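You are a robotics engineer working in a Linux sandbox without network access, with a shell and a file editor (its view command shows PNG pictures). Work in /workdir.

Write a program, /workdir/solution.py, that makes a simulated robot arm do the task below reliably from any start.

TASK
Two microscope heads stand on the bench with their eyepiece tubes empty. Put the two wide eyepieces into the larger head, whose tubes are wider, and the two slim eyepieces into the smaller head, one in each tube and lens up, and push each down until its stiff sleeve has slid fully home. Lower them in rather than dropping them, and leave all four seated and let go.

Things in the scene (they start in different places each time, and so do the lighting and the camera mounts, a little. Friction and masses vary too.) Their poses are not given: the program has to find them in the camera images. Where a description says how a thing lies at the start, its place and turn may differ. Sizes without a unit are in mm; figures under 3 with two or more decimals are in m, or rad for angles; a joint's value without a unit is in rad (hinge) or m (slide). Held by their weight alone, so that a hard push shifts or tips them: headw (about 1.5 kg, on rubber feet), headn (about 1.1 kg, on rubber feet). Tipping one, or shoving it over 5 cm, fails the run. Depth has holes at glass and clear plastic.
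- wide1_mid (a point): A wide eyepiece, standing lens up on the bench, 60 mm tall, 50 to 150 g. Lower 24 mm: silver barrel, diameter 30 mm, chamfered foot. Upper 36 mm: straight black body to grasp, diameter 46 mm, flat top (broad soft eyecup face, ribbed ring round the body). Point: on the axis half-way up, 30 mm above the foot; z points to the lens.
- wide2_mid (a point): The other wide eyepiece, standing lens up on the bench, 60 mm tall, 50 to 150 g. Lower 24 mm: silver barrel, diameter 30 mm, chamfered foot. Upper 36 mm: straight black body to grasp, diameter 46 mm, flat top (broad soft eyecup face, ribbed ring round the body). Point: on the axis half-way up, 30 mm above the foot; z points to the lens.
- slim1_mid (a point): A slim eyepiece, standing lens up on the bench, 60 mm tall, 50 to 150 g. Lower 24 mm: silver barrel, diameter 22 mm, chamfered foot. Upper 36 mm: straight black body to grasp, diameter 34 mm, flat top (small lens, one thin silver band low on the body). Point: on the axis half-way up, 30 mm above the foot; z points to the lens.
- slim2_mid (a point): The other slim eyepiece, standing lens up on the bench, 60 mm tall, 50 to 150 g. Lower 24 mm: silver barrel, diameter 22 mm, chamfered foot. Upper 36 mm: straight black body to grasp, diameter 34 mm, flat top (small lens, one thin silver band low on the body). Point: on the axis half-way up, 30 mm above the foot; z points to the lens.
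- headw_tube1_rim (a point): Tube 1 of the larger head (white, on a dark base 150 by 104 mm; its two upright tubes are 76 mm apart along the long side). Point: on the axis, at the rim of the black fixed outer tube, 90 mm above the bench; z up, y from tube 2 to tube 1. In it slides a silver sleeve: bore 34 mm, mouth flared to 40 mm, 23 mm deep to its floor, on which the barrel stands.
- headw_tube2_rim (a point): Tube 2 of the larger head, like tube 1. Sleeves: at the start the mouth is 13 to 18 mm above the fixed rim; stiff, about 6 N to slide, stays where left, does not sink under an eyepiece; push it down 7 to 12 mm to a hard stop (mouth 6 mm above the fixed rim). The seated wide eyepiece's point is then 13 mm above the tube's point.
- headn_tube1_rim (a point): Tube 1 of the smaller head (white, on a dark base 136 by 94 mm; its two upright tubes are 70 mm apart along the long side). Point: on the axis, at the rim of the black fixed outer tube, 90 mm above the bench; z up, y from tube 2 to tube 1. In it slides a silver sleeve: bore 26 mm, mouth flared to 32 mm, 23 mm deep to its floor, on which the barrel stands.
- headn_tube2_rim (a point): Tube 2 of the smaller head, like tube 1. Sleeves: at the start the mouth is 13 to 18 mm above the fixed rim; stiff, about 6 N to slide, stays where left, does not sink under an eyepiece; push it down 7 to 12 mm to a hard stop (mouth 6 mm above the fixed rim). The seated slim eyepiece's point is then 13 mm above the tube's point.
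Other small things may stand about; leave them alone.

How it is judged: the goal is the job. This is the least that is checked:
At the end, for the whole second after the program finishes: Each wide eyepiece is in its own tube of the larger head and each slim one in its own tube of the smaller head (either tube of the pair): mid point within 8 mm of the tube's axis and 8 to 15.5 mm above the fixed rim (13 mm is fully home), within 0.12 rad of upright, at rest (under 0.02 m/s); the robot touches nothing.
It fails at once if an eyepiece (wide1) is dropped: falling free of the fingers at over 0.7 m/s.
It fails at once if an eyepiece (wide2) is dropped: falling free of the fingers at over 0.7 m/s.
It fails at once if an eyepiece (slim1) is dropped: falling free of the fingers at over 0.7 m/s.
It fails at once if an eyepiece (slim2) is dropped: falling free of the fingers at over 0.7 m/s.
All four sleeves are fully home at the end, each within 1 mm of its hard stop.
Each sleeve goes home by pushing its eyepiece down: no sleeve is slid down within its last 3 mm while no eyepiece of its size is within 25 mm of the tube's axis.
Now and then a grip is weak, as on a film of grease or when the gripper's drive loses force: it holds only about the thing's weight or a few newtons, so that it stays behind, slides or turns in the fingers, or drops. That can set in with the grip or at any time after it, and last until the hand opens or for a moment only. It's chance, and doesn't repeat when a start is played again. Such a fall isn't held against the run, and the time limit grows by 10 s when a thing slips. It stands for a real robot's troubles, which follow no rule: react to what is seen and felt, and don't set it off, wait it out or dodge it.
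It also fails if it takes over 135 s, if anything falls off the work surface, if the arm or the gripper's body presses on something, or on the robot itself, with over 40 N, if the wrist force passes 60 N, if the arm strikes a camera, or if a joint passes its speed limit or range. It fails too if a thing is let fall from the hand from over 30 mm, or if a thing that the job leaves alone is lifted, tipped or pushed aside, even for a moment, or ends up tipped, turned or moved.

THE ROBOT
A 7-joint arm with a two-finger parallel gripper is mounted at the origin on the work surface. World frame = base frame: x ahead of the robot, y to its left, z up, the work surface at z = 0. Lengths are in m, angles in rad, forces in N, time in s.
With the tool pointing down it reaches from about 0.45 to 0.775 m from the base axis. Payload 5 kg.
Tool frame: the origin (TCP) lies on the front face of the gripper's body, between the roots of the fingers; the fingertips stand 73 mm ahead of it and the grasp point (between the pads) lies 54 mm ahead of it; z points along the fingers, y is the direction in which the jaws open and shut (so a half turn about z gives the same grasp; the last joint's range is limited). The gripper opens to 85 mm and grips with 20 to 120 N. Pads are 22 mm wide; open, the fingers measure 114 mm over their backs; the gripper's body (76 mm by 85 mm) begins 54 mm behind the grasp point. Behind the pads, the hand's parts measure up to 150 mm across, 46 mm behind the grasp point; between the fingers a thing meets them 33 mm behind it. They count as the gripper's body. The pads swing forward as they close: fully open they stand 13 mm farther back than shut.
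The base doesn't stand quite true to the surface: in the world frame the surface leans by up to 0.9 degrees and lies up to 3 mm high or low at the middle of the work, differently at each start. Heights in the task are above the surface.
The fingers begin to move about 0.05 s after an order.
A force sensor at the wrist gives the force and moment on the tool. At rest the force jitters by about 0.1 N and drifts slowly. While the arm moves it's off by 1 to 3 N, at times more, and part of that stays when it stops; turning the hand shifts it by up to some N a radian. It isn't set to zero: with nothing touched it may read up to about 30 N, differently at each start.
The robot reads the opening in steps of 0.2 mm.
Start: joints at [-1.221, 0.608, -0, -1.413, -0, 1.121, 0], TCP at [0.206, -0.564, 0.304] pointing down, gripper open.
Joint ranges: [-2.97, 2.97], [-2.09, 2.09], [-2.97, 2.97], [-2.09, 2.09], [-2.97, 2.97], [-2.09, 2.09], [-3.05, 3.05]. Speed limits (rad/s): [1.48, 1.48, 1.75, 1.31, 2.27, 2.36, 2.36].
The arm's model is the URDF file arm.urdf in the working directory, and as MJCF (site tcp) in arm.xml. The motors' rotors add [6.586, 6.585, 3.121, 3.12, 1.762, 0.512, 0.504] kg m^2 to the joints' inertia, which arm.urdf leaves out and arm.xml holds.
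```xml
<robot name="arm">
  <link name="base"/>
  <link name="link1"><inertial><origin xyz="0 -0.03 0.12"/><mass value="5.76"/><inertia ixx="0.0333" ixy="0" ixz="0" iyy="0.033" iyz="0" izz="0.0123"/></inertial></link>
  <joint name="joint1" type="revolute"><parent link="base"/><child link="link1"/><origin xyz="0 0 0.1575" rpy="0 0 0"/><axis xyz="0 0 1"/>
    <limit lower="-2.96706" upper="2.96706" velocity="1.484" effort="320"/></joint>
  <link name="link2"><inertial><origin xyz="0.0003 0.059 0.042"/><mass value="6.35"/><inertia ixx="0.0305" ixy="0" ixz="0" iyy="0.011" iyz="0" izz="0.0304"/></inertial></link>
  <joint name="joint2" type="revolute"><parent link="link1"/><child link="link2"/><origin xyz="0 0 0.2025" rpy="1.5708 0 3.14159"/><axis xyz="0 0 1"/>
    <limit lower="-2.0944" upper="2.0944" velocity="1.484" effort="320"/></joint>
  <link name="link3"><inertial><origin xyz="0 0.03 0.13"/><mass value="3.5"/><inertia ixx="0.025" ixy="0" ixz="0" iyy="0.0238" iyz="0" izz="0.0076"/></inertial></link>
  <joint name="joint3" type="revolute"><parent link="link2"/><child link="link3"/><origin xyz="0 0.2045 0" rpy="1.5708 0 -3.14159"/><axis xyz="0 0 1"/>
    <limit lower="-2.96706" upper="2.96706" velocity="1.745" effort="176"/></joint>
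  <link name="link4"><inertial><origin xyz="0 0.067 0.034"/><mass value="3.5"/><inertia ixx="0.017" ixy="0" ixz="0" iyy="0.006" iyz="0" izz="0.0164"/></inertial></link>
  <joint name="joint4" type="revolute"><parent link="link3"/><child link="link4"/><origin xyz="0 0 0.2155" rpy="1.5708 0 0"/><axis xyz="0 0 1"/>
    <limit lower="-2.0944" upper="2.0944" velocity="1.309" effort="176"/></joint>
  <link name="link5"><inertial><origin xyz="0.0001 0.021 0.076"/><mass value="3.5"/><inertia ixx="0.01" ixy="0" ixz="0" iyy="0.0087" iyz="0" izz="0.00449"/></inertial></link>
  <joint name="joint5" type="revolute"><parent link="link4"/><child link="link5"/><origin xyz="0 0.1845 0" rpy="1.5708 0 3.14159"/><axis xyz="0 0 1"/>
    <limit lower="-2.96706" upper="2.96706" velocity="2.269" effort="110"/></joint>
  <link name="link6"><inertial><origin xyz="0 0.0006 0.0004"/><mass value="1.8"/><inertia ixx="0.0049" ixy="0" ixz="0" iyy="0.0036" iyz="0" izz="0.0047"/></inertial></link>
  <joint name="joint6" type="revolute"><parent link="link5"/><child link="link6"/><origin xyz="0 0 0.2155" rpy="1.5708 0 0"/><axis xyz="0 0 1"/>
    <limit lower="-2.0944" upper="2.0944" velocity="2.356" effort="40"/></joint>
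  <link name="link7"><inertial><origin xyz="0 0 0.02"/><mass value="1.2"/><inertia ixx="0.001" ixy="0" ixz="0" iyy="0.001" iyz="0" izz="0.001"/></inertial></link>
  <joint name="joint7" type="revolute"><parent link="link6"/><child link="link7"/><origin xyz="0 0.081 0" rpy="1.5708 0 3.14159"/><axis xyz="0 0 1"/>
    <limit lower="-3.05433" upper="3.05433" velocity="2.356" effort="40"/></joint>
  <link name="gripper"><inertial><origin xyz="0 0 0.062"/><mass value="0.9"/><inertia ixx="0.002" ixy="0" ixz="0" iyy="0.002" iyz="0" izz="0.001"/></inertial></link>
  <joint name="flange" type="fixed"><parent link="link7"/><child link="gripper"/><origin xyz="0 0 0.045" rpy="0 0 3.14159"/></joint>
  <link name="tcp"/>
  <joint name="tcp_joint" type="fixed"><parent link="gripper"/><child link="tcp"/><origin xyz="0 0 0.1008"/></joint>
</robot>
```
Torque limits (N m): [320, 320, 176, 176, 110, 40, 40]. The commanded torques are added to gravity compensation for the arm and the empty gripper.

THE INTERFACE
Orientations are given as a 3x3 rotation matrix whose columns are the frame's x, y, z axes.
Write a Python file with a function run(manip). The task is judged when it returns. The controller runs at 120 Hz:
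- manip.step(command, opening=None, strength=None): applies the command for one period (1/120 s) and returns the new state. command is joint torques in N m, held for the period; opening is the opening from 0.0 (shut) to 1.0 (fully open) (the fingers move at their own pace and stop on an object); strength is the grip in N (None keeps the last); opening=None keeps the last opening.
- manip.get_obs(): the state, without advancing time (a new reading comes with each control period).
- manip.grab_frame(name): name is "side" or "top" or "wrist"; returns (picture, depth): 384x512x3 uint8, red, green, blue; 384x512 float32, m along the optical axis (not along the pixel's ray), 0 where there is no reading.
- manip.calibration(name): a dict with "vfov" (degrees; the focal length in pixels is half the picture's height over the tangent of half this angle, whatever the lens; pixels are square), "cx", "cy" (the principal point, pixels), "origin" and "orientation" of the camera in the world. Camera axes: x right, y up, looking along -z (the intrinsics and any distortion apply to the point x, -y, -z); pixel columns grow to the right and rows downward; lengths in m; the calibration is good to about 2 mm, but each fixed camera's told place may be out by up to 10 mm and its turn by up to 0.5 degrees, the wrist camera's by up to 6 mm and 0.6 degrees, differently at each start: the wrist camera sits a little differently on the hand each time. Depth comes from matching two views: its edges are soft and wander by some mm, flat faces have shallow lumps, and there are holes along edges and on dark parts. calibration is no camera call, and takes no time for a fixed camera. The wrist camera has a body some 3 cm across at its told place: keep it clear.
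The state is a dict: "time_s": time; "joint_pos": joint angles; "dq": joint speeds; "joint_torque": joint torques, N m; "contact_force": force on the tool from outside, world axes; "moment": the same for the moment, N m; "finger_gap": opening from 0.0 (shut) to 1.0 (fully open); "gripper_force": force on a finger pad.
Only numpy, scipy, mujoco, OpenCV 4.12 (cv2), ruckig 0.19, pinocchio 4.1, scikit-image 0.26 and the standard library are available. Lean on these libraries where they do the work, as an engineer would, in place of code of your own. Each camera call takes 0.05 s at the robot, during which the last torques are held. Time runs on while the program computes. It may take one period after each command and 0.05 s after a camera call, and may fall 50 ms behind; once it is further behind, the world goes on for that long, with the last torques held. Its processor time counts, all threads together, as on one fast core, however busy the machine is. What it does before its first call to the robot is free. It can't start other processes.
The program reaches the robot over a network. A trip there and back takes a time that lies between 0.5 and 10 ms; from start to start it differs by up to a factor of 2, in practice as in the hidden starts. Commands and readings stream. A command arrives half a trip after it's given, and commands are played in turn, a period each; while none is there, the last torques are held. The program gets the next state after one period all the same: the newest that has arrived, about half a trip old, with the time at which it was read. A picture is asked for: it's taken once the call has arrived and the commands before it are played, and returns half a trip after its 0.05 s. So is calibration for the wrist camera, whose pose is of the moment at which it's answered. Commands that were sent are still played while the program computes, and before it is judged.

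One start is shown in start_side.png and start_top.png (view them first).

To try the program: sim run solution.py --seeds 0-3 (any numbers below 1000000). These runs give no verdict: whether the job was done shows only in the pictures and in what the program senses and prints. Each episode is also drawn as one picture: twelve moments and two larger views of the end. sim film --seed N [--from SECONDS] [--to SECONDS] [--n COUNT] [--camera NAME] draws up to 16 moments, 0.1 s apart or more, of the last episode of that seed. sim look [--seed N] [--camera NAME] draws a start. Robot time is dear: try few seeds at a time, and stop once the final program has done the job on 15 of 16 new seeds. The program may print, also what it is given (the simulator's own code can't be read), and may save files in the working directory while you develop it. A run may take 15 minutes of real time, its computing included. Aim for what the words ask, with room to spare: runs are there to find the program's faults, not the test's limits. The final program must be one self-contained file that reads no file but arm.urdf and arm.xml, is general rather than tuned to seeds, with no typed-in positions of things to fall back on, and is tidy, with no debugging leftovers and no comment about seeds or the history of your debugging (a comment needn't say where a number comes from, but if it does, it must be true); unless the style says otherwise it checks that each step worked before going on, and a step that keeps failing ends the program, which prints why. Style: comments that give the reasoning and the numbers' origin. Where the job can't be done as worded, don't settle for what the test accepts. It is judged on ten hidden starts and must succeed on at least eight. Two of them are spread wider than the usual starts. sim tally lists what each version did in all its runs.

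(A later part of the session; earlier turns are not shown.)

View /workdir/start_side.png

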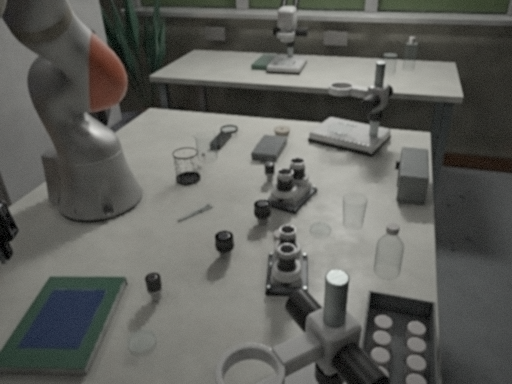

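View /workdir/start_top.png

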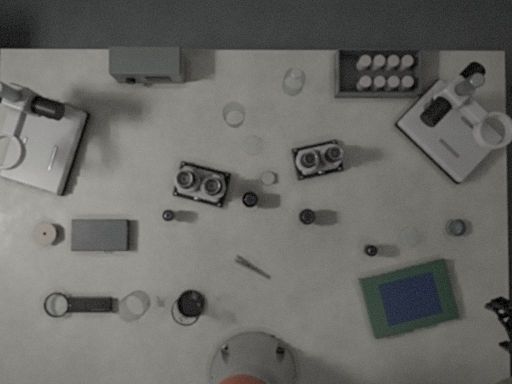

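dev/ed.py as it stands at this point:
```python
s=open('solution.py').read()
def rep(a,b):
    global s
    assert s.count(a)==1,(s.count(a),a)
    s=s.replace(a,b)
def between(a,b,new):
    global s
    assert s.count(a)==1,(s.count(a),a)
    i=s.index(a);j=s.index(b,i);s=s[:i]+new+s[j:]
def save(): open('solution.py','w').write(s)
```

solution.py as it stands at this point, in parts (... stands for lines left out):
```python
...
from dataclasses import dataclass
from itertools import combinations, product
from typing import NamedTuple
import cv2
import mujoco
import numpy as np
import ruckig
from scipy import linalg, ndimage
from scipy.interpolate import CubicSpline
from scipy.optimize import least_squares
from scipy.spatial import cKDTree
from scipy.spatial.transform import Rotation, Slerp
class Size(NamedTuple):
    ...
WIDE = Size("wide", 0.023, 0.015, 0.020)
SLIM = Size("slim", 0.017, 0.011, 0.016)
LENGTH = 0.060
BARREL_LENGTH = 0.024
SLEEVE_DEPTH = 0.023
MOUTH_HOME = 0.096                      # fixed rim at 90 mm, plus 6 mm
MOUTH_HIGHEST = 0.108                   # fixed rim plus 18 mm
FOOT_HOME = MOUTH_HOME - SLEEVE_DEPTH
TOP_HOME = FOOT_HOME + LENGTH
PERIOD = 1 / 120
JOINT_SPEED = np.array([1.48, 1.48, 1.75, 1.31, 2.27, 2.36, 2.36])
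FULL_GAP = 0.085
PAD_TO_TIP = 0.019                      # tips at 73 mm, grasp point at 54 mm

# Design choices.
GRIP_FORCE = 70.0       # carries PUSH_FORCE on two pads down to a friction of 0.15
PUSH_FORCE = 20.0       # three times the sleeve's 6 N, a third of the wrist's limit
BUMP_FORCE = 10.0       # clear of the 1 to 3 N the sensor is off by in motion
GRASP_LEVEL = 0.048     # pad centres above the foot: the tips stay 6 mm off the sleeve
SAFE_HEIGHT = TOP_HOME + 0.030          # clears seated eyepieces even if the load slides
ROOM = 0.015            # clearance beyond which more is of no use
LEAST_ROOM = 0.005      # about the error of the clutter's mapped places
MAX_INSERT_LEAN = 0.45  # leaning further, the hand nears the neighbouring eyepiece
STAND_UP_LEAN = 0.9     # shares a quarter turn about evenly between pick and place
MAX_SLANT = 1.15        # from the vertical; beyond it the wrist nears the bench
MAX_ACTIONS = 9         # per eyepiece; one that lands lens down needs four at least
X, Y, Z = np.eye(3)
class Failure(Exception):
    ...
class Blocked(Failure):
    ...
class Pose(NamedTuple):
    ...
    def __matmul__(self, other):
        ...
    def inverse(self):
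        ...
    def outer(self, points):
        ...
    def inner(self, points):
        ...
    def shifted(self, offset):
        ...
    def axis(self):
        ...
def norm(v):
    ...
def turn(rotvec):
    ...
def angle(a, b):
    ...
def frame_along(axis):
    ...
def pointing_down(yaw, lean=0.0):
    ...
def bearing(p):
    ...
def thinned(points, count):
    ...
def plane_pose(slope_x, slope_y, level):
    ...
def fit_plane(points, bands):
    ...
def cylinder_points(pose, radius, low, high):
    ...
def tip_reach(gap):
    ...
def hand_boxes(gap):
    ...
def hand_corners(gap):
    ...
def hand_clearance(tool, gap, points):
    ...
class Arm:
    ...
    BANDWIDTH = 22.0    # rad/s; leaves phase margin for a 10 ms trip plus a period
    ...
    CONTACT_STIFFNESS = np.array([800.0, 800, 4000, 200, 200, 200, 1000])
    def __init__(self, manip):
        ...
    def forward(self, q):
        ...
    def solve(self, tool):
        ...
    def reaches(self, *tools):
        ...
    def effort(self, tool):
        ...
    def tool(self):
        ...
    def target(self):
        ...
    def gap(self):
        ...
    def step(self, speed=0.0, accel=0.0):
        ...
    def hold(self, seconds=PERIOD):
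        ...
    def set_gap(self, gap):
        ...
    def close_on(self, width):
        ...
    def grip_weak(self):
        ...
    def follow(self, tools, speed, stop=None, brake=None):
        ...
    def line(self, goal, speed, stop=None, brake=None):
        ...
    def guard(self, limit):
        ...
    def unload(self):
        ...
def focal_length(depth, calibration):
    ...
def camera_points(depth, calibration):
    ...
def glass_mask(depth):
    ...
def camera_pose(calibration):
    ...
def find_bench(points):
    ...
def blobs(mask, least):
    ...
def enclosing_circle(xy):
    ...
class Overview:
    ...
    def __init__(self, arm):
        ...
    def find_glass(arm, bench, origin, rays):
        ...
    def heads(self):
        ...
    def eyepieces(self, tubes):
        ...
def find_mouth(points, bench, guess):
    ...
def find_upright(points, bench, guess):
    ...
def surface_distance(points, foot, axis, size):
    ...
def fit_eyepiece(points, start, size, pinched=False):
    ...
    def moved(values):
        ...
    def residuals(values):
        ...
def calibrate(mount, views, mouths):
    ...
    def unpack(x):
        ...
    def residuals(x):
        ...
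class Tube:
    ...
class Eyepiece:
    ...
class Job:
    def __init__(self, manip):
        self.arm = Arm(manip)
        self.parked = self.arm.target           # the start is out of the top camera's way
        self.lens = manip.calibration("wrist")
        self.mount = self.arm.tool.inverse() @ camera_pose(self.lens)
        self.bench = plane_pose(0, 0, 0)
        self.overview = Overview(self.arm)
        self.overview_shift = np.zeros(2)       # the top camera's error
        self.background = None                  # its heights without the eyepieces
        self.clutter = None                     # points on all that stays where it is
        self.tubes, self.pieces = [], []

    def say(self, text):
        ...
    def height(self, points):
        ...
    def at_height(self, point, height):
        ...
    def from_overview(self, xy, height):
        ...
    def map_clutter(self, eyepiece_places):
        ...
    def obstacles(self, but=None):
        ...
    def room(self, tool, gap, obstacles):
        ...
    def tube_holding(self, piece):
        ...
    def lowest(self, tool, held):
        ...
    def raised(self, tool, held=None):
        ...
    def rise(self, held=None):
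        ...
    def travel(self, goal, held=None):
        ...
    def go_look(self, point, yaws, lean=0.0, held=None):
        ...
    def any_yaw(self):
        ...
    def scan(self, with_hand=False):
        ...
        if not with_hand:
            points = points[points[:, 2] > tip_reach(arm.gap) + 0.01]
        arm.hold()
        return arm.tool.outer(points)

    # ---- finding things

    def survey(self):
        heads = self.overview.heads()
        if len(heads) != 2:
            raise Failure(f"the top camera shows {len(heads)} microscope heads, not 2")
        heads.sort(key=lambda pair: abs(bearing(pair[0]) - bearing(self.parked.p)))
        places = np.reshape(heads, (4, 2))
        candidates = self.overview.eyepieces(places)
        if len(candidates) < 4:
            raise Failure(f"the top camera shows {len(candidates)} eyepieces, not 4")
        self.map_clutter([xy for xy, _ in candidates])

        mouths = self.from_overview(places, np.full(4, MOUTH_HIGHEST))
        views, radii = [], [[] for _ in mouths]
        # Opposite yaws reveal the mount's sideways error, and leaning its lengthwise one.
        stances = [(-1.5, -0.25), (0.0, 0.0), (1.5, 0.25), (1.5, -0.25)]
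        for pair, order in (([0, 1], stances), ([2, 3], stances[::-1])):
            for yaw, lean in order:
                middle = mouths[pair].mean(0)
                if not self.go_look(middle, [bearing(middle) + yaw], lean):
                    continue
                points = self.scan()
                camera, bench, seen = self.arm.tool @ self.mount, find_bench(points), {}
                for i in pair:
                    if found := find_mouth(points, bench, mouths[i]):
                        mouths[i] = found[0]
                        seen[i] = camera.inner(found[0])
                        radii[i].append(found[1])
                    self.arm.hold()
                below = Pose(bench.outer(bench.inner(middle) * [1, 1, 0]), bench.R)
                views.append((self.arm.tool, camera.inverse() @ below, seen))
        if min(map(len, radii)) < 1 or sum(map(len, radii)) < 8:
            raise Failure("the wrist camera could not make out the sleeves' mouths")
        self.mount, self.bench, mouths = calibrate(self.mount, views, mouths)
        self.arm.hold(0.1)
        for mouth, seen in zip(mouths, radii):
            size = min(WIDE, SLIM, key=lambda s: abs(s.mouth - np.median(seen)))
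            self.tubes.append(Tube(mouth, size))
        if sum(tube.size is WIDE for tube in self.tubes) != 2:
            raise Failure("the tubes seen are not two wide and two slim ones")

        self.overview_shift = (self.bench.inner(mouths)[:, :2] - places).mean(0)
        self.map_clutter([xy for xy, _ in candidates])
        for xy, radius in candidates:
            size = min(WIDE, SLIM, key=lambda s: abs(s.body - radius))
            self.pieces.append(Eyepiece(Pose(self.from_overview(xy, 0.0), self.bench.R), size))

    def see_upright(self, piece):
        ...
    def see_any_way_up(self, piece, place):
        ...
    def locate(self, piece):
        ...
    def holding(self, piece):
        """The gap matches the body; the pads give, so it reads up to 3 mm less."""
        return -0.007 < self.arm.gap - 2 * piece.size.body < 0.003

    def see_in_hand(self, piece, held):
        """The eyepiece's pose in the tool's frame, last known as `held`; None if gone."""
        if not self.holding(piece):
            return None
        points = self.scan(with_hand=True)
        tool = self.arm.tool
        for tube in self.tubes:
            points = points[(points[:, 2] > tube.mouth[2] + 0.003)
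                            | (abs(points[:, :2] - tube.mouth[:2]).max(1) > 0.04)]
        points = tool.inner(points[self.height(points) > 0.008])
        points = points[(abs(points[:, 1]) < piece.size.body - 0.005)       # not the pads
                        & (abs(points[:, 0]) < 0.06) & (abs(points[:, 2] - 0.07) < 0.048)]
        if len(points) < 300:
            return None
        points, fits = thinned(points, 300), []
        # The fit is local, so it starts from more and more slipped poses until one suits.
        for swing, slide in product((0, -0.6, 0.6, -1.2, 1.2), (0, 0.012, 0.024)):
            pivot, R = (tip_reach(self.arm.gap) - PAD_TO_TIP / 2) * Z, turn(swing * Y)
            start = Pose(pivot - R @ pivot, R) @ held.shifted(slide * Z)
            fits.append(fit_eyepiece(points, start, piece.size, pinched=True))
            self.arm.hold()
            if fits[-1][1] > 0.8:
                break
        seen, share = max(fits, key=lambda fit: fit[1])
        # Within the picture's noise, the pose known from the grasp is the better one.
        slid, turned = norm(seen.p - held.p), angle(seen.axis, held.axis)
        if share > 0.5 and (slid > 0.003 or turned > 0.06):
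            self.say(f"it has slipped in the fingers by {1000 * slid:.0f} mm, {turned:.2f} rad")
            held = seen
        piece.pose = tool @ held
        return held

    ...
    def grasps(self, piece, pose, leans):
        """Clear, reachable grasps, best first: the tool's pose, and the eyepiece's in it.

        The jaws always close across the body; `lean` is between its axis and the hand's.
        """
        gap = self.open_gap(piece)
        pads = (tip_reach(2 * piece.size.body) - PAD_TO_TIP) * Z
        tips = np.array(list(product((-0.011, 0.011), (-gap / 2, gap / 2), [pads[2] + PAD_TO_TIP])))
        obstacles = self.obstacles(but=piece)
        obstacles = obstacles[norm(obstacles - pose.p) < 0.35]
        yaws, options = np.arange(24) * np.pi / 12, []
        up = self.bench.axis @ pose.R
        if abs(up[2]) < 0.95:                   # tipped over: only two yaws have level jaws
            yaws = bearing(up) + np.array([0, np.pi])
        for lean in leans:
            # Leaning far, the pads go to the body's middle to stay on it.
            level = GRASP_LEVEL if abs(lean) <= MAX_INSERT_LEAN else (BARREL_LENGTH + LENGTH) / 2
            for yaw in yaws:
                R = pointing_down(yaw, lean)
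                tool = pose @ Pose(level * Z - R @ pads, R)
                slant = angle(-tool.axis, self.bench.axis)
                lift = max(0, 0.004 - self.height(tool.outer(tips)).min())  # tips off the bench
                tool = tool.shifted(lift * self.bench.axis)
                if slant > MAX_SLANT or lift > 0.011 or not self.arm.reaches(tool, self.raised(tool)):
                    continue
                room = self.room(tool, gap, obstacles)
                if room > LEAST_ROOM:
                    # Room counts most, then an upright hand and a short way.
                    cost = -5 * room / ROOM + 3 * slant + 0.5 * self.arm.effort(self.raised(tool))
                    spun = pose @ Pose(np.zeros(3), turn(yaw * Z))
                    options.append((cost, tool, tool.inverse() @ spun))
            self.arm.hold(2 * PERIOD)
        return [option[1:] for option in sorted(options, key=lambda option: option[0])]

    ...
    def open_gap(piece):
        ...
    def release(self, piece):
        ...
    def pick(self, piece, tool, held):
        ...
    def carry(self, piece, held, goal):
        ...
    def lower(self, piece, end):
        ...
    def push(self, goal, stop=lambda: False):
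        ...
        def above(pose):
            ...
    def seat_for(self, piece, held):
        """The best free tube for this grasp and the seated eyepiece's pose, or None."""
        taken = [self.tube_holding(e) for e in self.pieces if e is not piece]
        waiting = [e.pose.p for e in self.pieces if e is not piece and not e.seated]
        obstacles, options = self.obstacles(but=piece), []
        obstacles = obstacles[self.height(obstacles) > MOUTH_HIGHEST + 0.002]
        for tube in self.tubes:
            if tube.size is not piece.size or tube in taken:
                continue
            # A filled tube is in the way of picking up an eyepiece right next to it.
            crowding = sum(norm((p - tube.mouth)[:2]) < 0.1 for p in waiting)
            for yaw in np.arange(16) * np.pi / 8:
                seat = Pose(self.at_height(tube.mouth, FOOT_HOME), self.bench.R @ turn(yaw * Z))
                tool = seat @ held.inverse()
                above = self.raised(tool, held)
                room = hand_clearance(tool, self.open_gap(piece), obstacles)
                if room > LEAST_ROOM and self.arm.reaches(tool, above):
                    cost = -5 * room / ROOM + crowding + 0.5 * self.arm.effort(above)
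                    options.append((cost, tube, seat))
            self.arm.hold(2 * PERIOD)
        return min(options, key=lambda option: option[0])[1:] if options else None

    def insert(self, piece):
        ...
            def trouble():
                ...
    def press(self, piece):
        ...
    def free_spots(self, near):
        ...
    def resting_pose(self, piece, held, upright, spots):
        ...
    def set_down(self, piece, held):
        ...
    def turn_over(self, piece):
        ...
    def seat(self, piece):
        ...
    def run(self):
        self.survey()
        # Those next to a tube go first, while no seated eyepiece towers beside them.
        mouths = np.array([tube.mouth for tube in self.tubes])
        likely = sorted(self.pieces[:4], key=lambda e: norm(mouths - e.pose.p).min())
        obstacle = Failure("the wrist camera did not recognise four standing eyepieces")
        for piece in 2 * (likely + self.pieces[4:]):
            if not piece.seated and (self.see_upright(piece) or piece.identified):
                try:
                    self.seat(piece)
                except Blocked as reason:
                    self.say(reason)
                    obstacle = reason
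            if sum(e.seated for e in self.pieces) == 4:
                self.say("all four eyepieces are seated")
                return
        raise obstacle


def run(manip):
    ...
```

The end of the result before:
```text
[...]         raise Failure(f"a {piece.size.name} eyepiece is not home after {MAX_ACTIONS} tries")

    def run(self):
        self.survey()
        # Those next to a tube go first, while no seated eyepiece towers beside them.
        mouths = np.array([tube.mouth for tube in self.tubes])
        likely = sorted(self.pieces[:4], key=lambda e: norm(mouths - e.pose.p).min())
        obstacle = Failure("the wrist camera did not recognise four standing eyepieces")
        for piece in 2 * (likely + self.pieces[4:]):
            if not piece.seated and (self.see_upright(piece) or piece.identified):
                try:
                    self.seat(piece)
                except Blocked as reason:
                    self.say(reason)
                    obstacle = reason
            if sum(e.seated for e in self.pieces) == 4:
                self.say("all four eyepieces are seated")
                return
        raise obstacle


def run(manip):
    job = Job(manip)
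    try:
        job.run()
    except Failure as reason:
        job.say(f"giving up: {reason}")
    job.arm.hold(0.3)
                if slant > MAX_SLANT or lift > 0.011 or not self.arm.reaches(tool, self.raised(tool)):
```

```bash
cd /workdir; cat > dev/e5.py <<'E'
from ed import *
rep('''        if len(points) < 300:
            return None
        points, fits''','''        if len(points) < 300:                   # gone, or just holes in the depth: ask the pads
            return held if self.arm.state["gripper_force"] > 1.0 else None
        points, fits''')
rep('''                if slant > MAX_SLANT or lift > 0.011 or not self.arm.reaches(tool, self.raised(tool)):
''','''                above = self.raised(tool)
                if slant > MAX_SLANT or lift > PAD_HALF_WIDTH or not self.arm.reaches(tool, above):
''')
rep("0.5 * self.arm.effort(self.raised(tool))","0.5 * self.arm.effort(above)")
rep("        tips = np.array(list(product((-0.011, 0.011), (-gap / 2, gap / 2), [pads[2] + PAD_TO_TIP])))\n",
"        tips = pads + [[x * PAD_HALF_WIDTH, y * gap / 2, PAD_TO_TIP]\n                       for x, y in product((-1, 1), repeat=2)]\n")
rep("PAD_TO_TIP = ","PAD_HALF_WIDTH = 0.011\nPAD_TO_TIP = ")
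rep("reads up to 3 mm less","reads 2 or 3 mm less")
rep("        self.overview = Overview(self.arm)\n        self.overview_shift","        self.overview = None                    # the top camera's view of the start\n        self.overview_shift")
rep("# the top camera's error\n","# its error\n")
between("    def survey(self):","        self.map_clutter([xy",'''    def find_from_above(self):
        """Rough places of the four tubes, head by head, and the likely eyepieces."""
        for _ in range(3):
            self.overview = Overview(self.arm)
            heads = self.overview.heads()
            if len(heads) == 2:
                heads.sort(key=lambda pair: abs(bearing(pair[0]) - bearing(self.parked.p)))
                places = np.reshape(heads, (4, 2))
                candidates = self.overview.eyepieces(places)
                if len(candidates) >= 4:
                    return places, candidates
        raise Failure("the top camera does not show two microscope heads and four eyepieces")

    def survey(self):
        """Measure the tubes and the bench, calibrate the cameras and map the clutter."""
        places, candidates = self.find_from_above()
''')
s_="obstacle = Failure(";rep(s_,"hindrance = Failure(");rep("obstacle = reason","hindrance = reason");rep("raise obstacle","raise hindrance")
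save()
E
python dev/e5.py; rm data/r_*; sim run solution.py --seeds 2000-2007 | grep -v "inserting"
```

```text
seed 2000: ran (60.82 s)
  peaks (forces smoothed over 0.04 s; joint_speed as a share of its limit): {'wrist_N': 25.39, 'joint_speed': 0.7}
  printed:
      23.4 s  seated: hard stop felt, seen +0.7 mm from home
      35.4 s  seated: hard stop felt, seen +1.1 mm from home
      46.8 s  seated: hard stop felt, seen +1.1 mm from home
      59.2 s  seated: hard stop felt, seen +0.8 mm from home
      59.2 s  all four eyepieces are seated
seed 2001: ran (72.11 s)
  peaks (forces smoothed over 0.04 s; joint_speed as a share of its limit): {'wrist_N': 24.42, 'joint_speed': 0.7}
  printed:
      17.8 s  the grip is not holding; putting the eyepiece back to grasp it anew
      18.0 s  it has slipped in the fingers by 4 mm, 0.01 rad
      32.8 s  seated: hard stop felt, seen +0.7 mm from home
      45.1 s  seated: hard stop felt, seen +0.8 mm from home
      57.3 s  seated: hard stop felt, seen +1.1 mm from home
      70.5 s  seated: hard stop felt, seen +1.1 mm from home
      70.5 s  all four eyepieces are seated
seed 2002: ran (71.37 s)
  peaks (forces smoothed over 0.04 s; joint_speed as a share of its limit): {'wrist_N': 24.77, 'joint_speed': 0.7}
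  printed:
      16.4 s  the grip is not holding; putting the eyepiece back to grasp it anew
      16.5 s  it has slipped in the fingers by 4 mm, 0.01 rad
      28.6 s  seated: hard stop felt, seen +1.2 mm from home
      33.1 s  the grip is not holding; putting the eyepiece back to grasp it anew
      46.1 s  seated: hard stop felt, seen +1.2 mm from home
      57.8 s  seated: hard stop felt, seen +1.0 mm from home
      69.8 s  seated: hard stop felt, seen +0.8 mm from home
      69.8 s  all four eyepieces are seated
seed 2003: ran (66.33 s)
  peaks (forces smoothed over 0.04 s; joint_speed as a share of its limit): {'wrist_N': 25.51, 'joint_speed': 0.7}
  printed:
      16.0 s  the grip is not holding; putting the eyepiece back to grasp it anew
      23.3 s  it has slipped in the fingers by 4 mm, 0.02 rad
      28.5 s  seated: hard stop felt, seen +0.1 mm from home
      40.5 s  seated: hard stop felt, seen +0.5 mm from home
      52.3 s  seated: hard stop felt, seen +0.0 mm from home
      64.7 s  seated: hard stop felt, seen +0.5 mm from home
      64.7 s  all four eyepieces are seated
seed 2004: ran (62.36 s)
  peaks (forces smoothed over 0.04 s; joint_speed as a share of its limit): {'wrist_N': 24.76, 'joint_speed': 0.7}
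  printed:
      23.9 s  seated: hard stop felt, seen +0.8 mm from home
      35.7 s  seated: hard stop felt, seen +1.1 mm from home
      48.0 s  seated: hard stop felt, seen +0.8 mm from home
      60.8 s  seated: hard stop felt, seen +1.2 mm from home
      60.8 s  all four eyepieces are seated
seed 2005: ran (60.61 s)
  peaks (forces smoothed over 0.04 s; joint_speed as a share of its limit): {'wrist_N': 25.06, 'joint_speed': 0.7}
  printed:
      23.3 s  seated: hard stop felt, seen +0.6 mm from home
      35.0 s  seated: hard stop felt, seen +0.5 mm from home
      47.3 s  seated: hard stop felt, seen +1.0 mm from home
      59.0 s  seated: hard stop felt, seen +0.9 mm from home
      59.0 s  all four eyepieces are seated
seed 2006: ran (75.43 s)
  peaks (forces smoothed over 0.04 s; joint_speed as a share of its limit): {'wrist_N': 25.14, 'joint_speed': 0.7}
  printed:
      24.3 s  seated: hard stop felt, seen +0.3 mm from home
      37.6 s  seated: hard stop felt, seen +0.4 mm from home
      41.6 s  the grip is not holding; putting the eyepiece back to grasp it anew
      47.9 s  the grip is not holding; putting the eyepiece back to grasp it anew
      48.1 s  it has slipped in the fingers by 5 mm, 0.01 rad
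      62.5 s  seated: hard stop felt, seen +0.8 mm from home
      73.8 s  seated: hard stop felt, seen +0.8 mm from home
      73.8 s  all four eyepieces are seated
seed 2007: ran (60.62 s)
  peaks (forces smoothed over 0.04 s; joint_speed as a share of its limit): {'wrist_N': 25.9, 'joint_speed': 0.7}
  printed:
      23.8 s  seated: hard stop felt, seen +0.4 mm from home
      35.2 s  seated: hard stop felt, seen +0.5 mm from home
      47.1 s  seated: hard stop felt, seen -0.0 mm from home
      59.0 s  seated: hard stop felt, seen +0.1 mm from home
      59.0 s  all four eyepieces are seated
seed 2000 drawn, picture: /workdir/pics/film_73_2000.png
seed 2001 drawn, picture: /workdir/pics/film_73_2001.png
seed 2002 drawn, picture: /workdir/pics/film_73_2002.png
seed 2003 drawn, picture: /workdir/pics/film_73_2003.png
seed 2004 drawn, picture: /workdir/pics/film_73_2004.png
seed 2005 drawn, picture: /workdir/pics/film_73_2005.png
seed 2006 drawn, picture: /workdir/pics/film_73_2006.png
seed 2007 drawn, picture: /workdir/pics/film_73_2007.png
8 run
```

```bash
cd /workdir; sim run solution.py --seeds 2008-2015 | grep -v -e "inserting" -e drawn; sim tally; for s in $(seq 2000 2015); do sim look --seed $s --camera top >/dev/null; done; python -c "
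import cv2,glob,numpy as np
for k in (0,1):
  T=[]
  for s in range(2000+8*k,2008+8*k):
    f=cv2.imread(sorted(glob.glob('pics/film_*_%d.png'%s))[-1]);a=cv2.imread('pics/look_%d.png'%s)
    t=np.hstack([a[40:340,70:450],cv2.resize(f[675:,600:],(512,384))[40:340,70:450],cv2.resize(f[675:,120:520],(240,300))]);cv2.putText(t,str(s),(5,20),0,.7,(0,255,255),2);T.append(t)
  cv2.imwrite('pics/end%d.png'%k,np.vstack([np.hstack(T[i:i+2]) for i in range(0,8,2)]))
"
```

View /workdir/pics/end0.png

View /workdir/pics/end1.png

```text
seed 2008: ran (72.14 s)
  peaks (forces smoothed over 0.04 s; joint_speed as a share of its limit): {'wrist_N': 24.5, 'joint_speed': 0.7}
  printed:
      24.1 s  seated: hard stop felt, seen +0.6 mm from home
      35.8 s  seated: hard stop felt, seen +0.2 mm from home
      48.0 s  seated: hard stop felt, seen +0.5 mm from home
      52.2 s  the grip is not holding; putting the eyepiece back to grasp it anew
      57.0 s  the grip is not holding; putting the eyepiece back to grasp it anew
      70.5 s  seated: hard stop felt, seen +0.3 mm from home
      70.5 s  all four eyepieces are seated
seed 2009: ran (61.7 s)
  peaks (forces smoothed over 0.04 s; joint_speed as a share of its limit): {'wrist_N': 25.69, 'joint_speed': 0.7}
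  printed:
      23.3 s  seated: hard stop felt, seen +0.6 mm from home
      36.2 s  seated: hard stop felt, seen +0.5 mm from home
      47.7 s  seated: hard stop felt, seen +1.0 mm from home
      60.1 s  seated: hard stop felt, seen +1.0 mm from home
      60.1 s  all four eyepieces are seated
seed 2010: ran (60.59 s)
  peaks (forces smoothed over 0.04 s; joint_speed as a share of its limit): {'wrist_N': 25.53, 'joint_speed': 0.7}
  printed:
      23.6 s  seated: hard stop felt, seen +0.1 mm from home
      35.1 s  seated: hard stop felt, seen +0.6 mm from home
      46.6 s  seated: hard stop felt, seen +0.7 mm from home
      59.0 s  seated: hard stop felt, seen +0.2 mm from home
      59.0 s  all four eyepieces are seated
seed 2011: ran (61.06 s)
  peaks (forces smoothed over 0.04 s; joint_speed as a share of its limit): {'wrist_N': 24.44, 'joint_speed': 0.7}
  printed:
      23.6 s  seated: hard stop felt, seen +0.5 mm from home
      35.2 s  seated: hard stop felt, seen +0.3 mm from home
      46.9 s  seated: hard stop felt, seen +0.1 mm from home
      59.5 s  seated: hard stop felt, seen +0.6 mm from home
      59.5 s  all four eyepieces are seated
seed 2012: ran (61.47 s)
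  peaks (forces smoothed over 0.04 s; joint_speed as a share of its limit): {'wrist_N': 26.08, 'joint_speed': 0.7}
  printed:
      24.3 s  seated: hard stop felt, seen +0.5 mm from home
      36.4 s  seated: hard stop felt, seen +0.1 mm from home
      47.9 s  seated: hard stop felt, seen +0.4 mm from home
      59.9 s  seated: hard stop felt, seen +0.1 mm from home
      59.9 s  all four eyepieces are seated
seed 2013: ran (73.89 s)
  peaks (forces smoothed over 0.04 s; joint_speed as a share of its limit): {'wrist_N': 24.07, 'joint_speed': 0.7}
  printed:
      23.2 s  seated: hard stop felt, seen +0.6 mm from home
      34.6 s  seated: hard stop felt, seen +0.8 mm from home
      46.9 s  seated: hard stop felt, seen +1.0 mm from home
      50.9 s  the grip is not holding; putting the eyepiece back to grasp it anew
      57.1 s  the grip is not holding; putting the eyepiece back to grasp it anew
      57.3 s  it has slipped in the fingers by 7 mm, 0.01 rad
      72.3 s  seated: hard stop felt, seen +0.6 mm from home
      72.3 s  all four eyepieces are seated
seed 2014: ran (65.3 s)
  peaks (forces smoothed over 0.04 s; joint_speed as a share of its limit): {'wrist_N': 24.96, 'joint_speed': 0.7}
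  printed:
      23.7 s  seated: hard stop felt, seen +0.1 mm from home
      35.8 s  seated: hard stop felt, seen +0.4 mm from home
      45.6 s  it has slipped in the fingers by 7 mm, 0.00 rad
      47.3 s  pressing a wide eyepiece home
      51.2 s  seated: hard stop felt, seen +0.5 mm from home
      63.7 s  seated: hard stop felt, seen -0.0 mm from home
      63.7 s  all four eyepieces are seated
seed 2015: ran (69.85 s)
  peaks (forces smoothed over 0.04 s; joint_speed as a share of its limit): {'wrist_N': 25.29, 'joint_speed': 0.7}
  printed:
      24.1 s  seated: hard stop felt, seen +1.0 mm from home
      35.9 s  seated: hard stop felt, seen +0.6 mm from home
      45.6 s  it has slipped in the fingers by 4 mm, 0.00 rad
      47.2 s  pressing a slim eyepiece home
      50.9 s  seated: hard stop felt, seen +0.5 mm from home
      55.3 s  the grip is not holding; putting the eyepiece back to grasp it anew
      68.2 s  seated: hard stop felt, seen +1.0 mm from home
      68.2 s  all four eyepieces are seated
8 run
version 1, dev/cap.py: 2 runs, on seeds 0-1; peak wrist force 0 N, highest fall 0 mm, largest shift of a thing to be left alone 0 mm
version 2, dev/survey.py: 3 runs, on seeds 0-2; peak wrist force 4 N, highest fall 0 mm, largest shift of a thing to be left alone 0 mm
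version 3, dev/dbg.py: 2 runs, on seeds 0-1; peak wrist force 20 N, highest fall 0 mm, largest shift of a thing to be left alone 0 mm
version 4, dev/dbg.py: 4 runs, on seeds 2-5; peak wrist force 26 N, highest fall 0 mm, largest shift of a thing to be left alone 0 mm
version 5, dev/dbg.py: 2 runs, on seeds 6-7; peak wrist force 25 N, highest fall 1 mm, largest shift of a thing to be left alone 0 mm
version 6, dev/cap3.py: 40 runs, on seeds 100-139; peak wrist force 0 N, highest fall 0 mm, largest shift of a thing to be left alone 0 mm
version 7, dev/dbg.py: 2 runs, on seeds 6-7; peak wrist force 19 N, highest fall 1 mm, largest shift of a thing to be left alone 0 mm
version 8, dev/dbg.py: 8 runs, on seeds 8-13,110,135; peak wrist force 26 N, highest fall 0 mm, largest shift of a thing to be left alone 0 mm
version 9, dev/dbg.py: 2 runs, on seeds 6-7; peak wrist force 24 N, highest fall 2 mm, largest shift of a thing to be left alone 0 mm
version 10, solution.py as it stands: 16 runs, on seeds 2000-2015; peak wrist force 26 N, highest fall 0 mm, largest shift of a thing to be left alone 0 mm
[ WARN:0@0.041] global loadsave.cpp:275 findDecoder imread_('pics/look_2000.png'): can't open/read file: check file path/integrity
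Traceback (most recent call last):
  File "<string>", line 7, in <module>
    t=np.hstack([a[40:340,70:450],cv2.resize(f[675:,600:],(512,384))[40:340,70:450],cv2.resize(f[675:,120:520],(240,300))]);cv2.putText(t,str(s),(5,20),0,.7,(0,255,255),2);T.append(t)
                 ~^^^^^^^^^^^^^^^
TypeError: 'NoneType' object is not subscriptable
```

```text
The path /workdir/pics/end0.png does not exist. Please provide a valid path.
```

```text
The path /workdir/pics/end1.png does not exist. Please provide a valid path.
```

```bash
cd /workdir; sim look --seed 2000 --camera top; ls pics | grep 20[01]; python -c "
import cv2,glob,numpy as np
T=[]
for s in range(2000,2016):
    g=sorted(glob.glob('pics/film_*_%d.png'%s))
    t=cv2.resize(cv2.imread(g[-1])[675:],(660,248),interpolation=3) if g else np.zeros((248,660,3),'uint8');cv2.putText(t,str(s),(5,20),0,.7,(0,255,255),2);T.append(t)
T+=[T[0]*0]*2
cv2.imwrite('pics/end0.png',np.vstack([np.hstack(T[i:i+3]) for i in range(0,18,3)]))
"
```

View /workdir/pics/end0.png

```text
picture: /workdir/pics/look_29.png
film_73_2000.png
film_73_2001.png
film_73_2002.png
film_73_2003.png
film_73_2004.png
film_73_2005.png
film_73_2006.png
film_73_2007.png
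film_81_2008.png
film_81_2009.png
film_81_2010.png
film_81_2011.png
film_81_2012.png
film_81_2013.png
film_81_2014.png
film_81_2015.png
```

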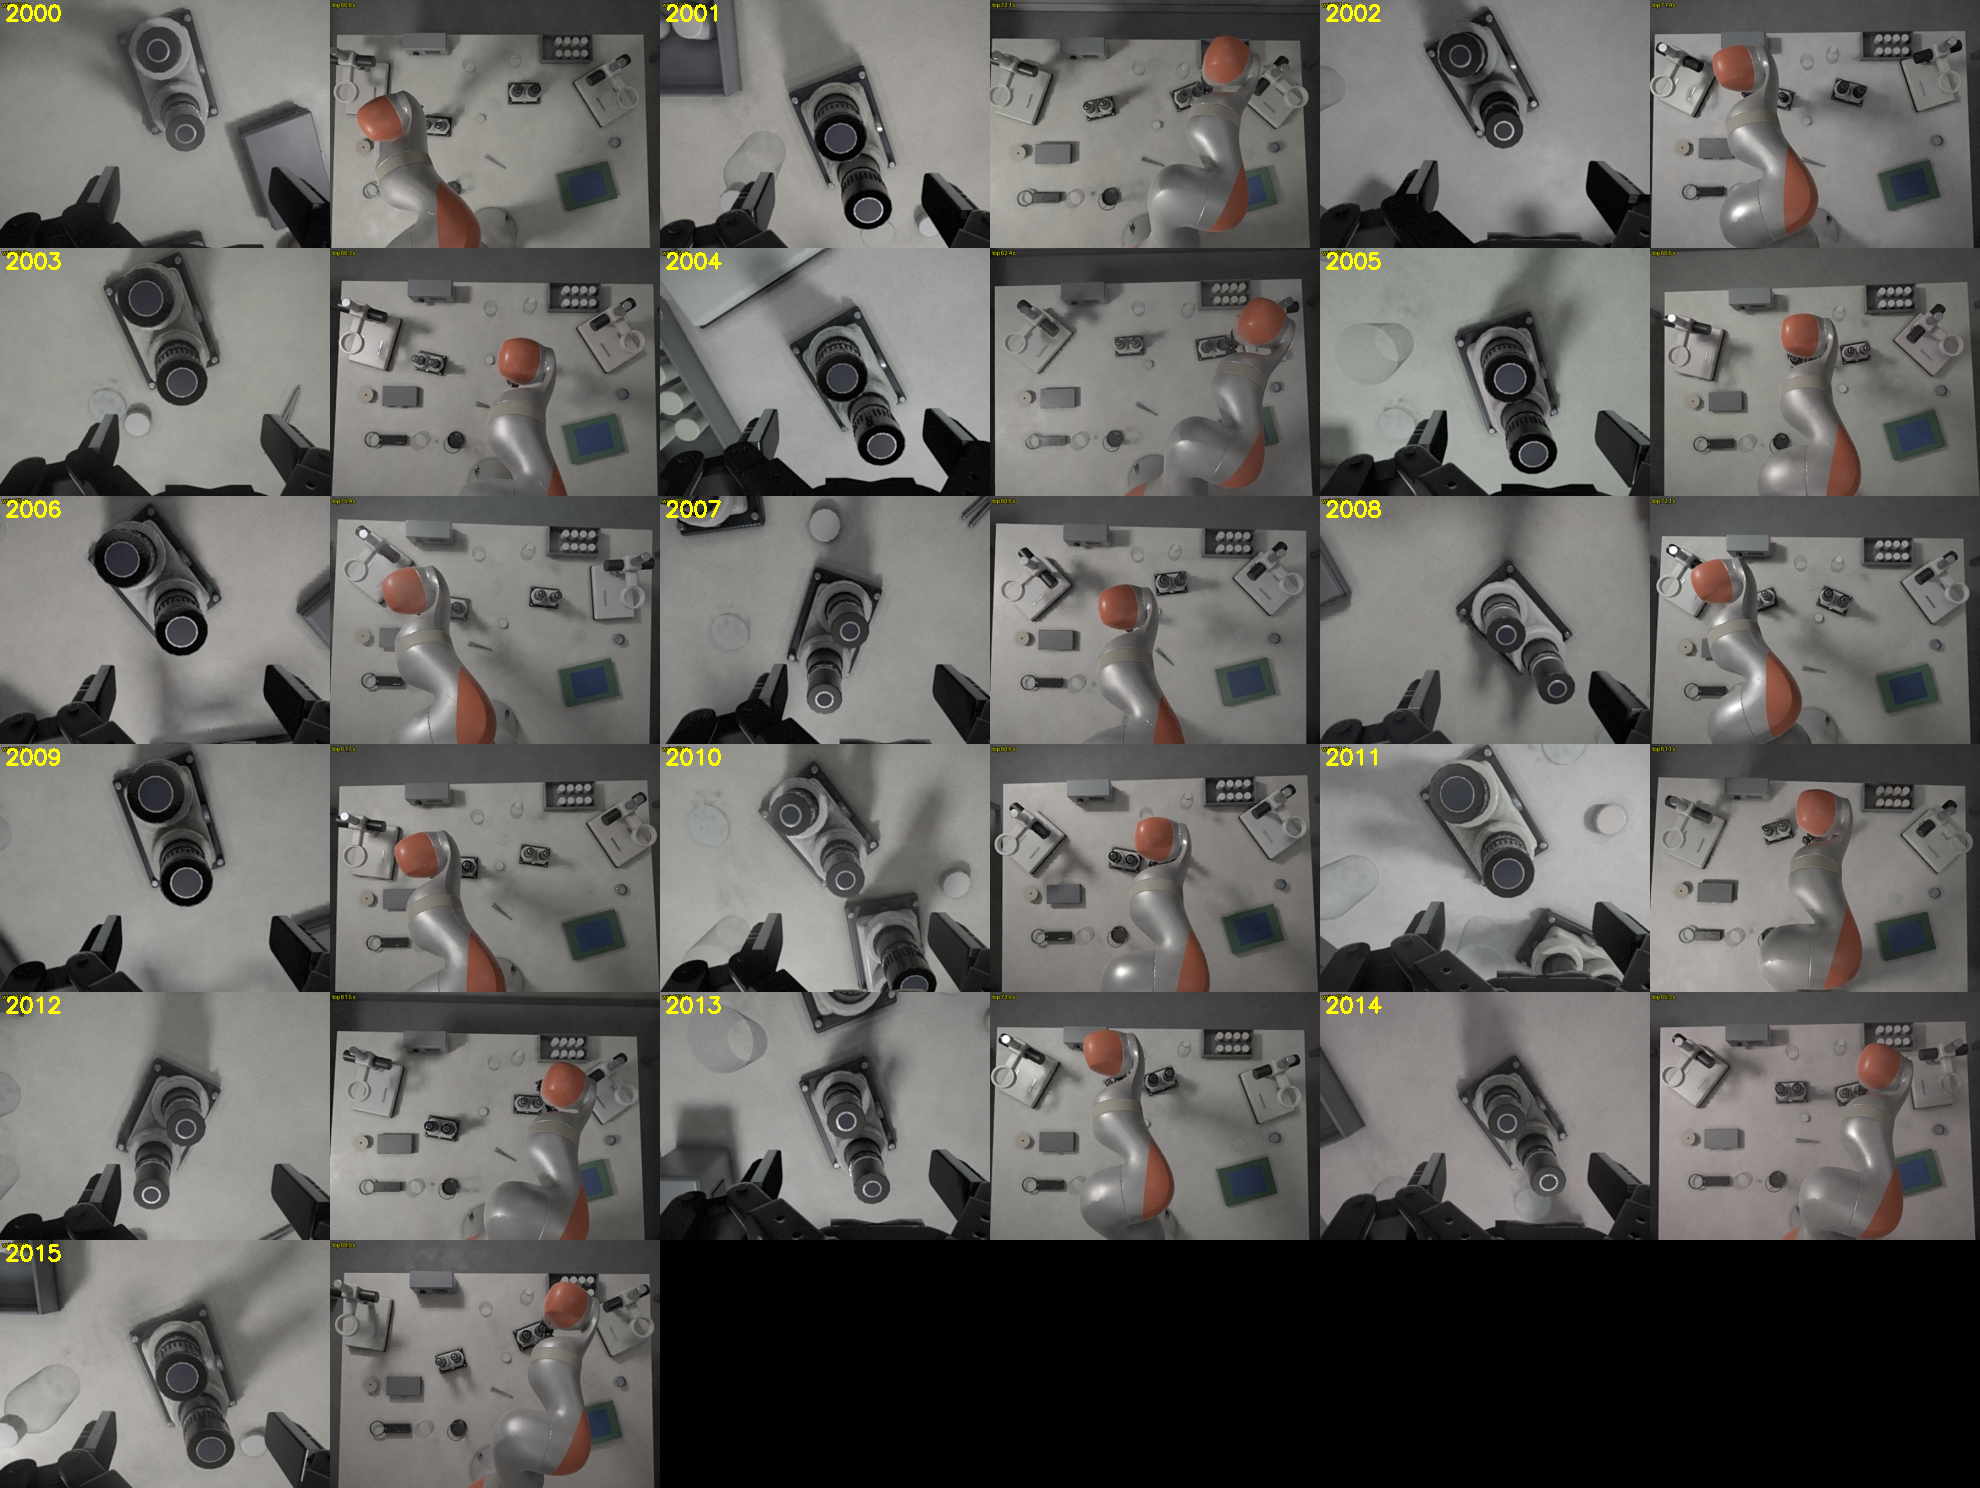

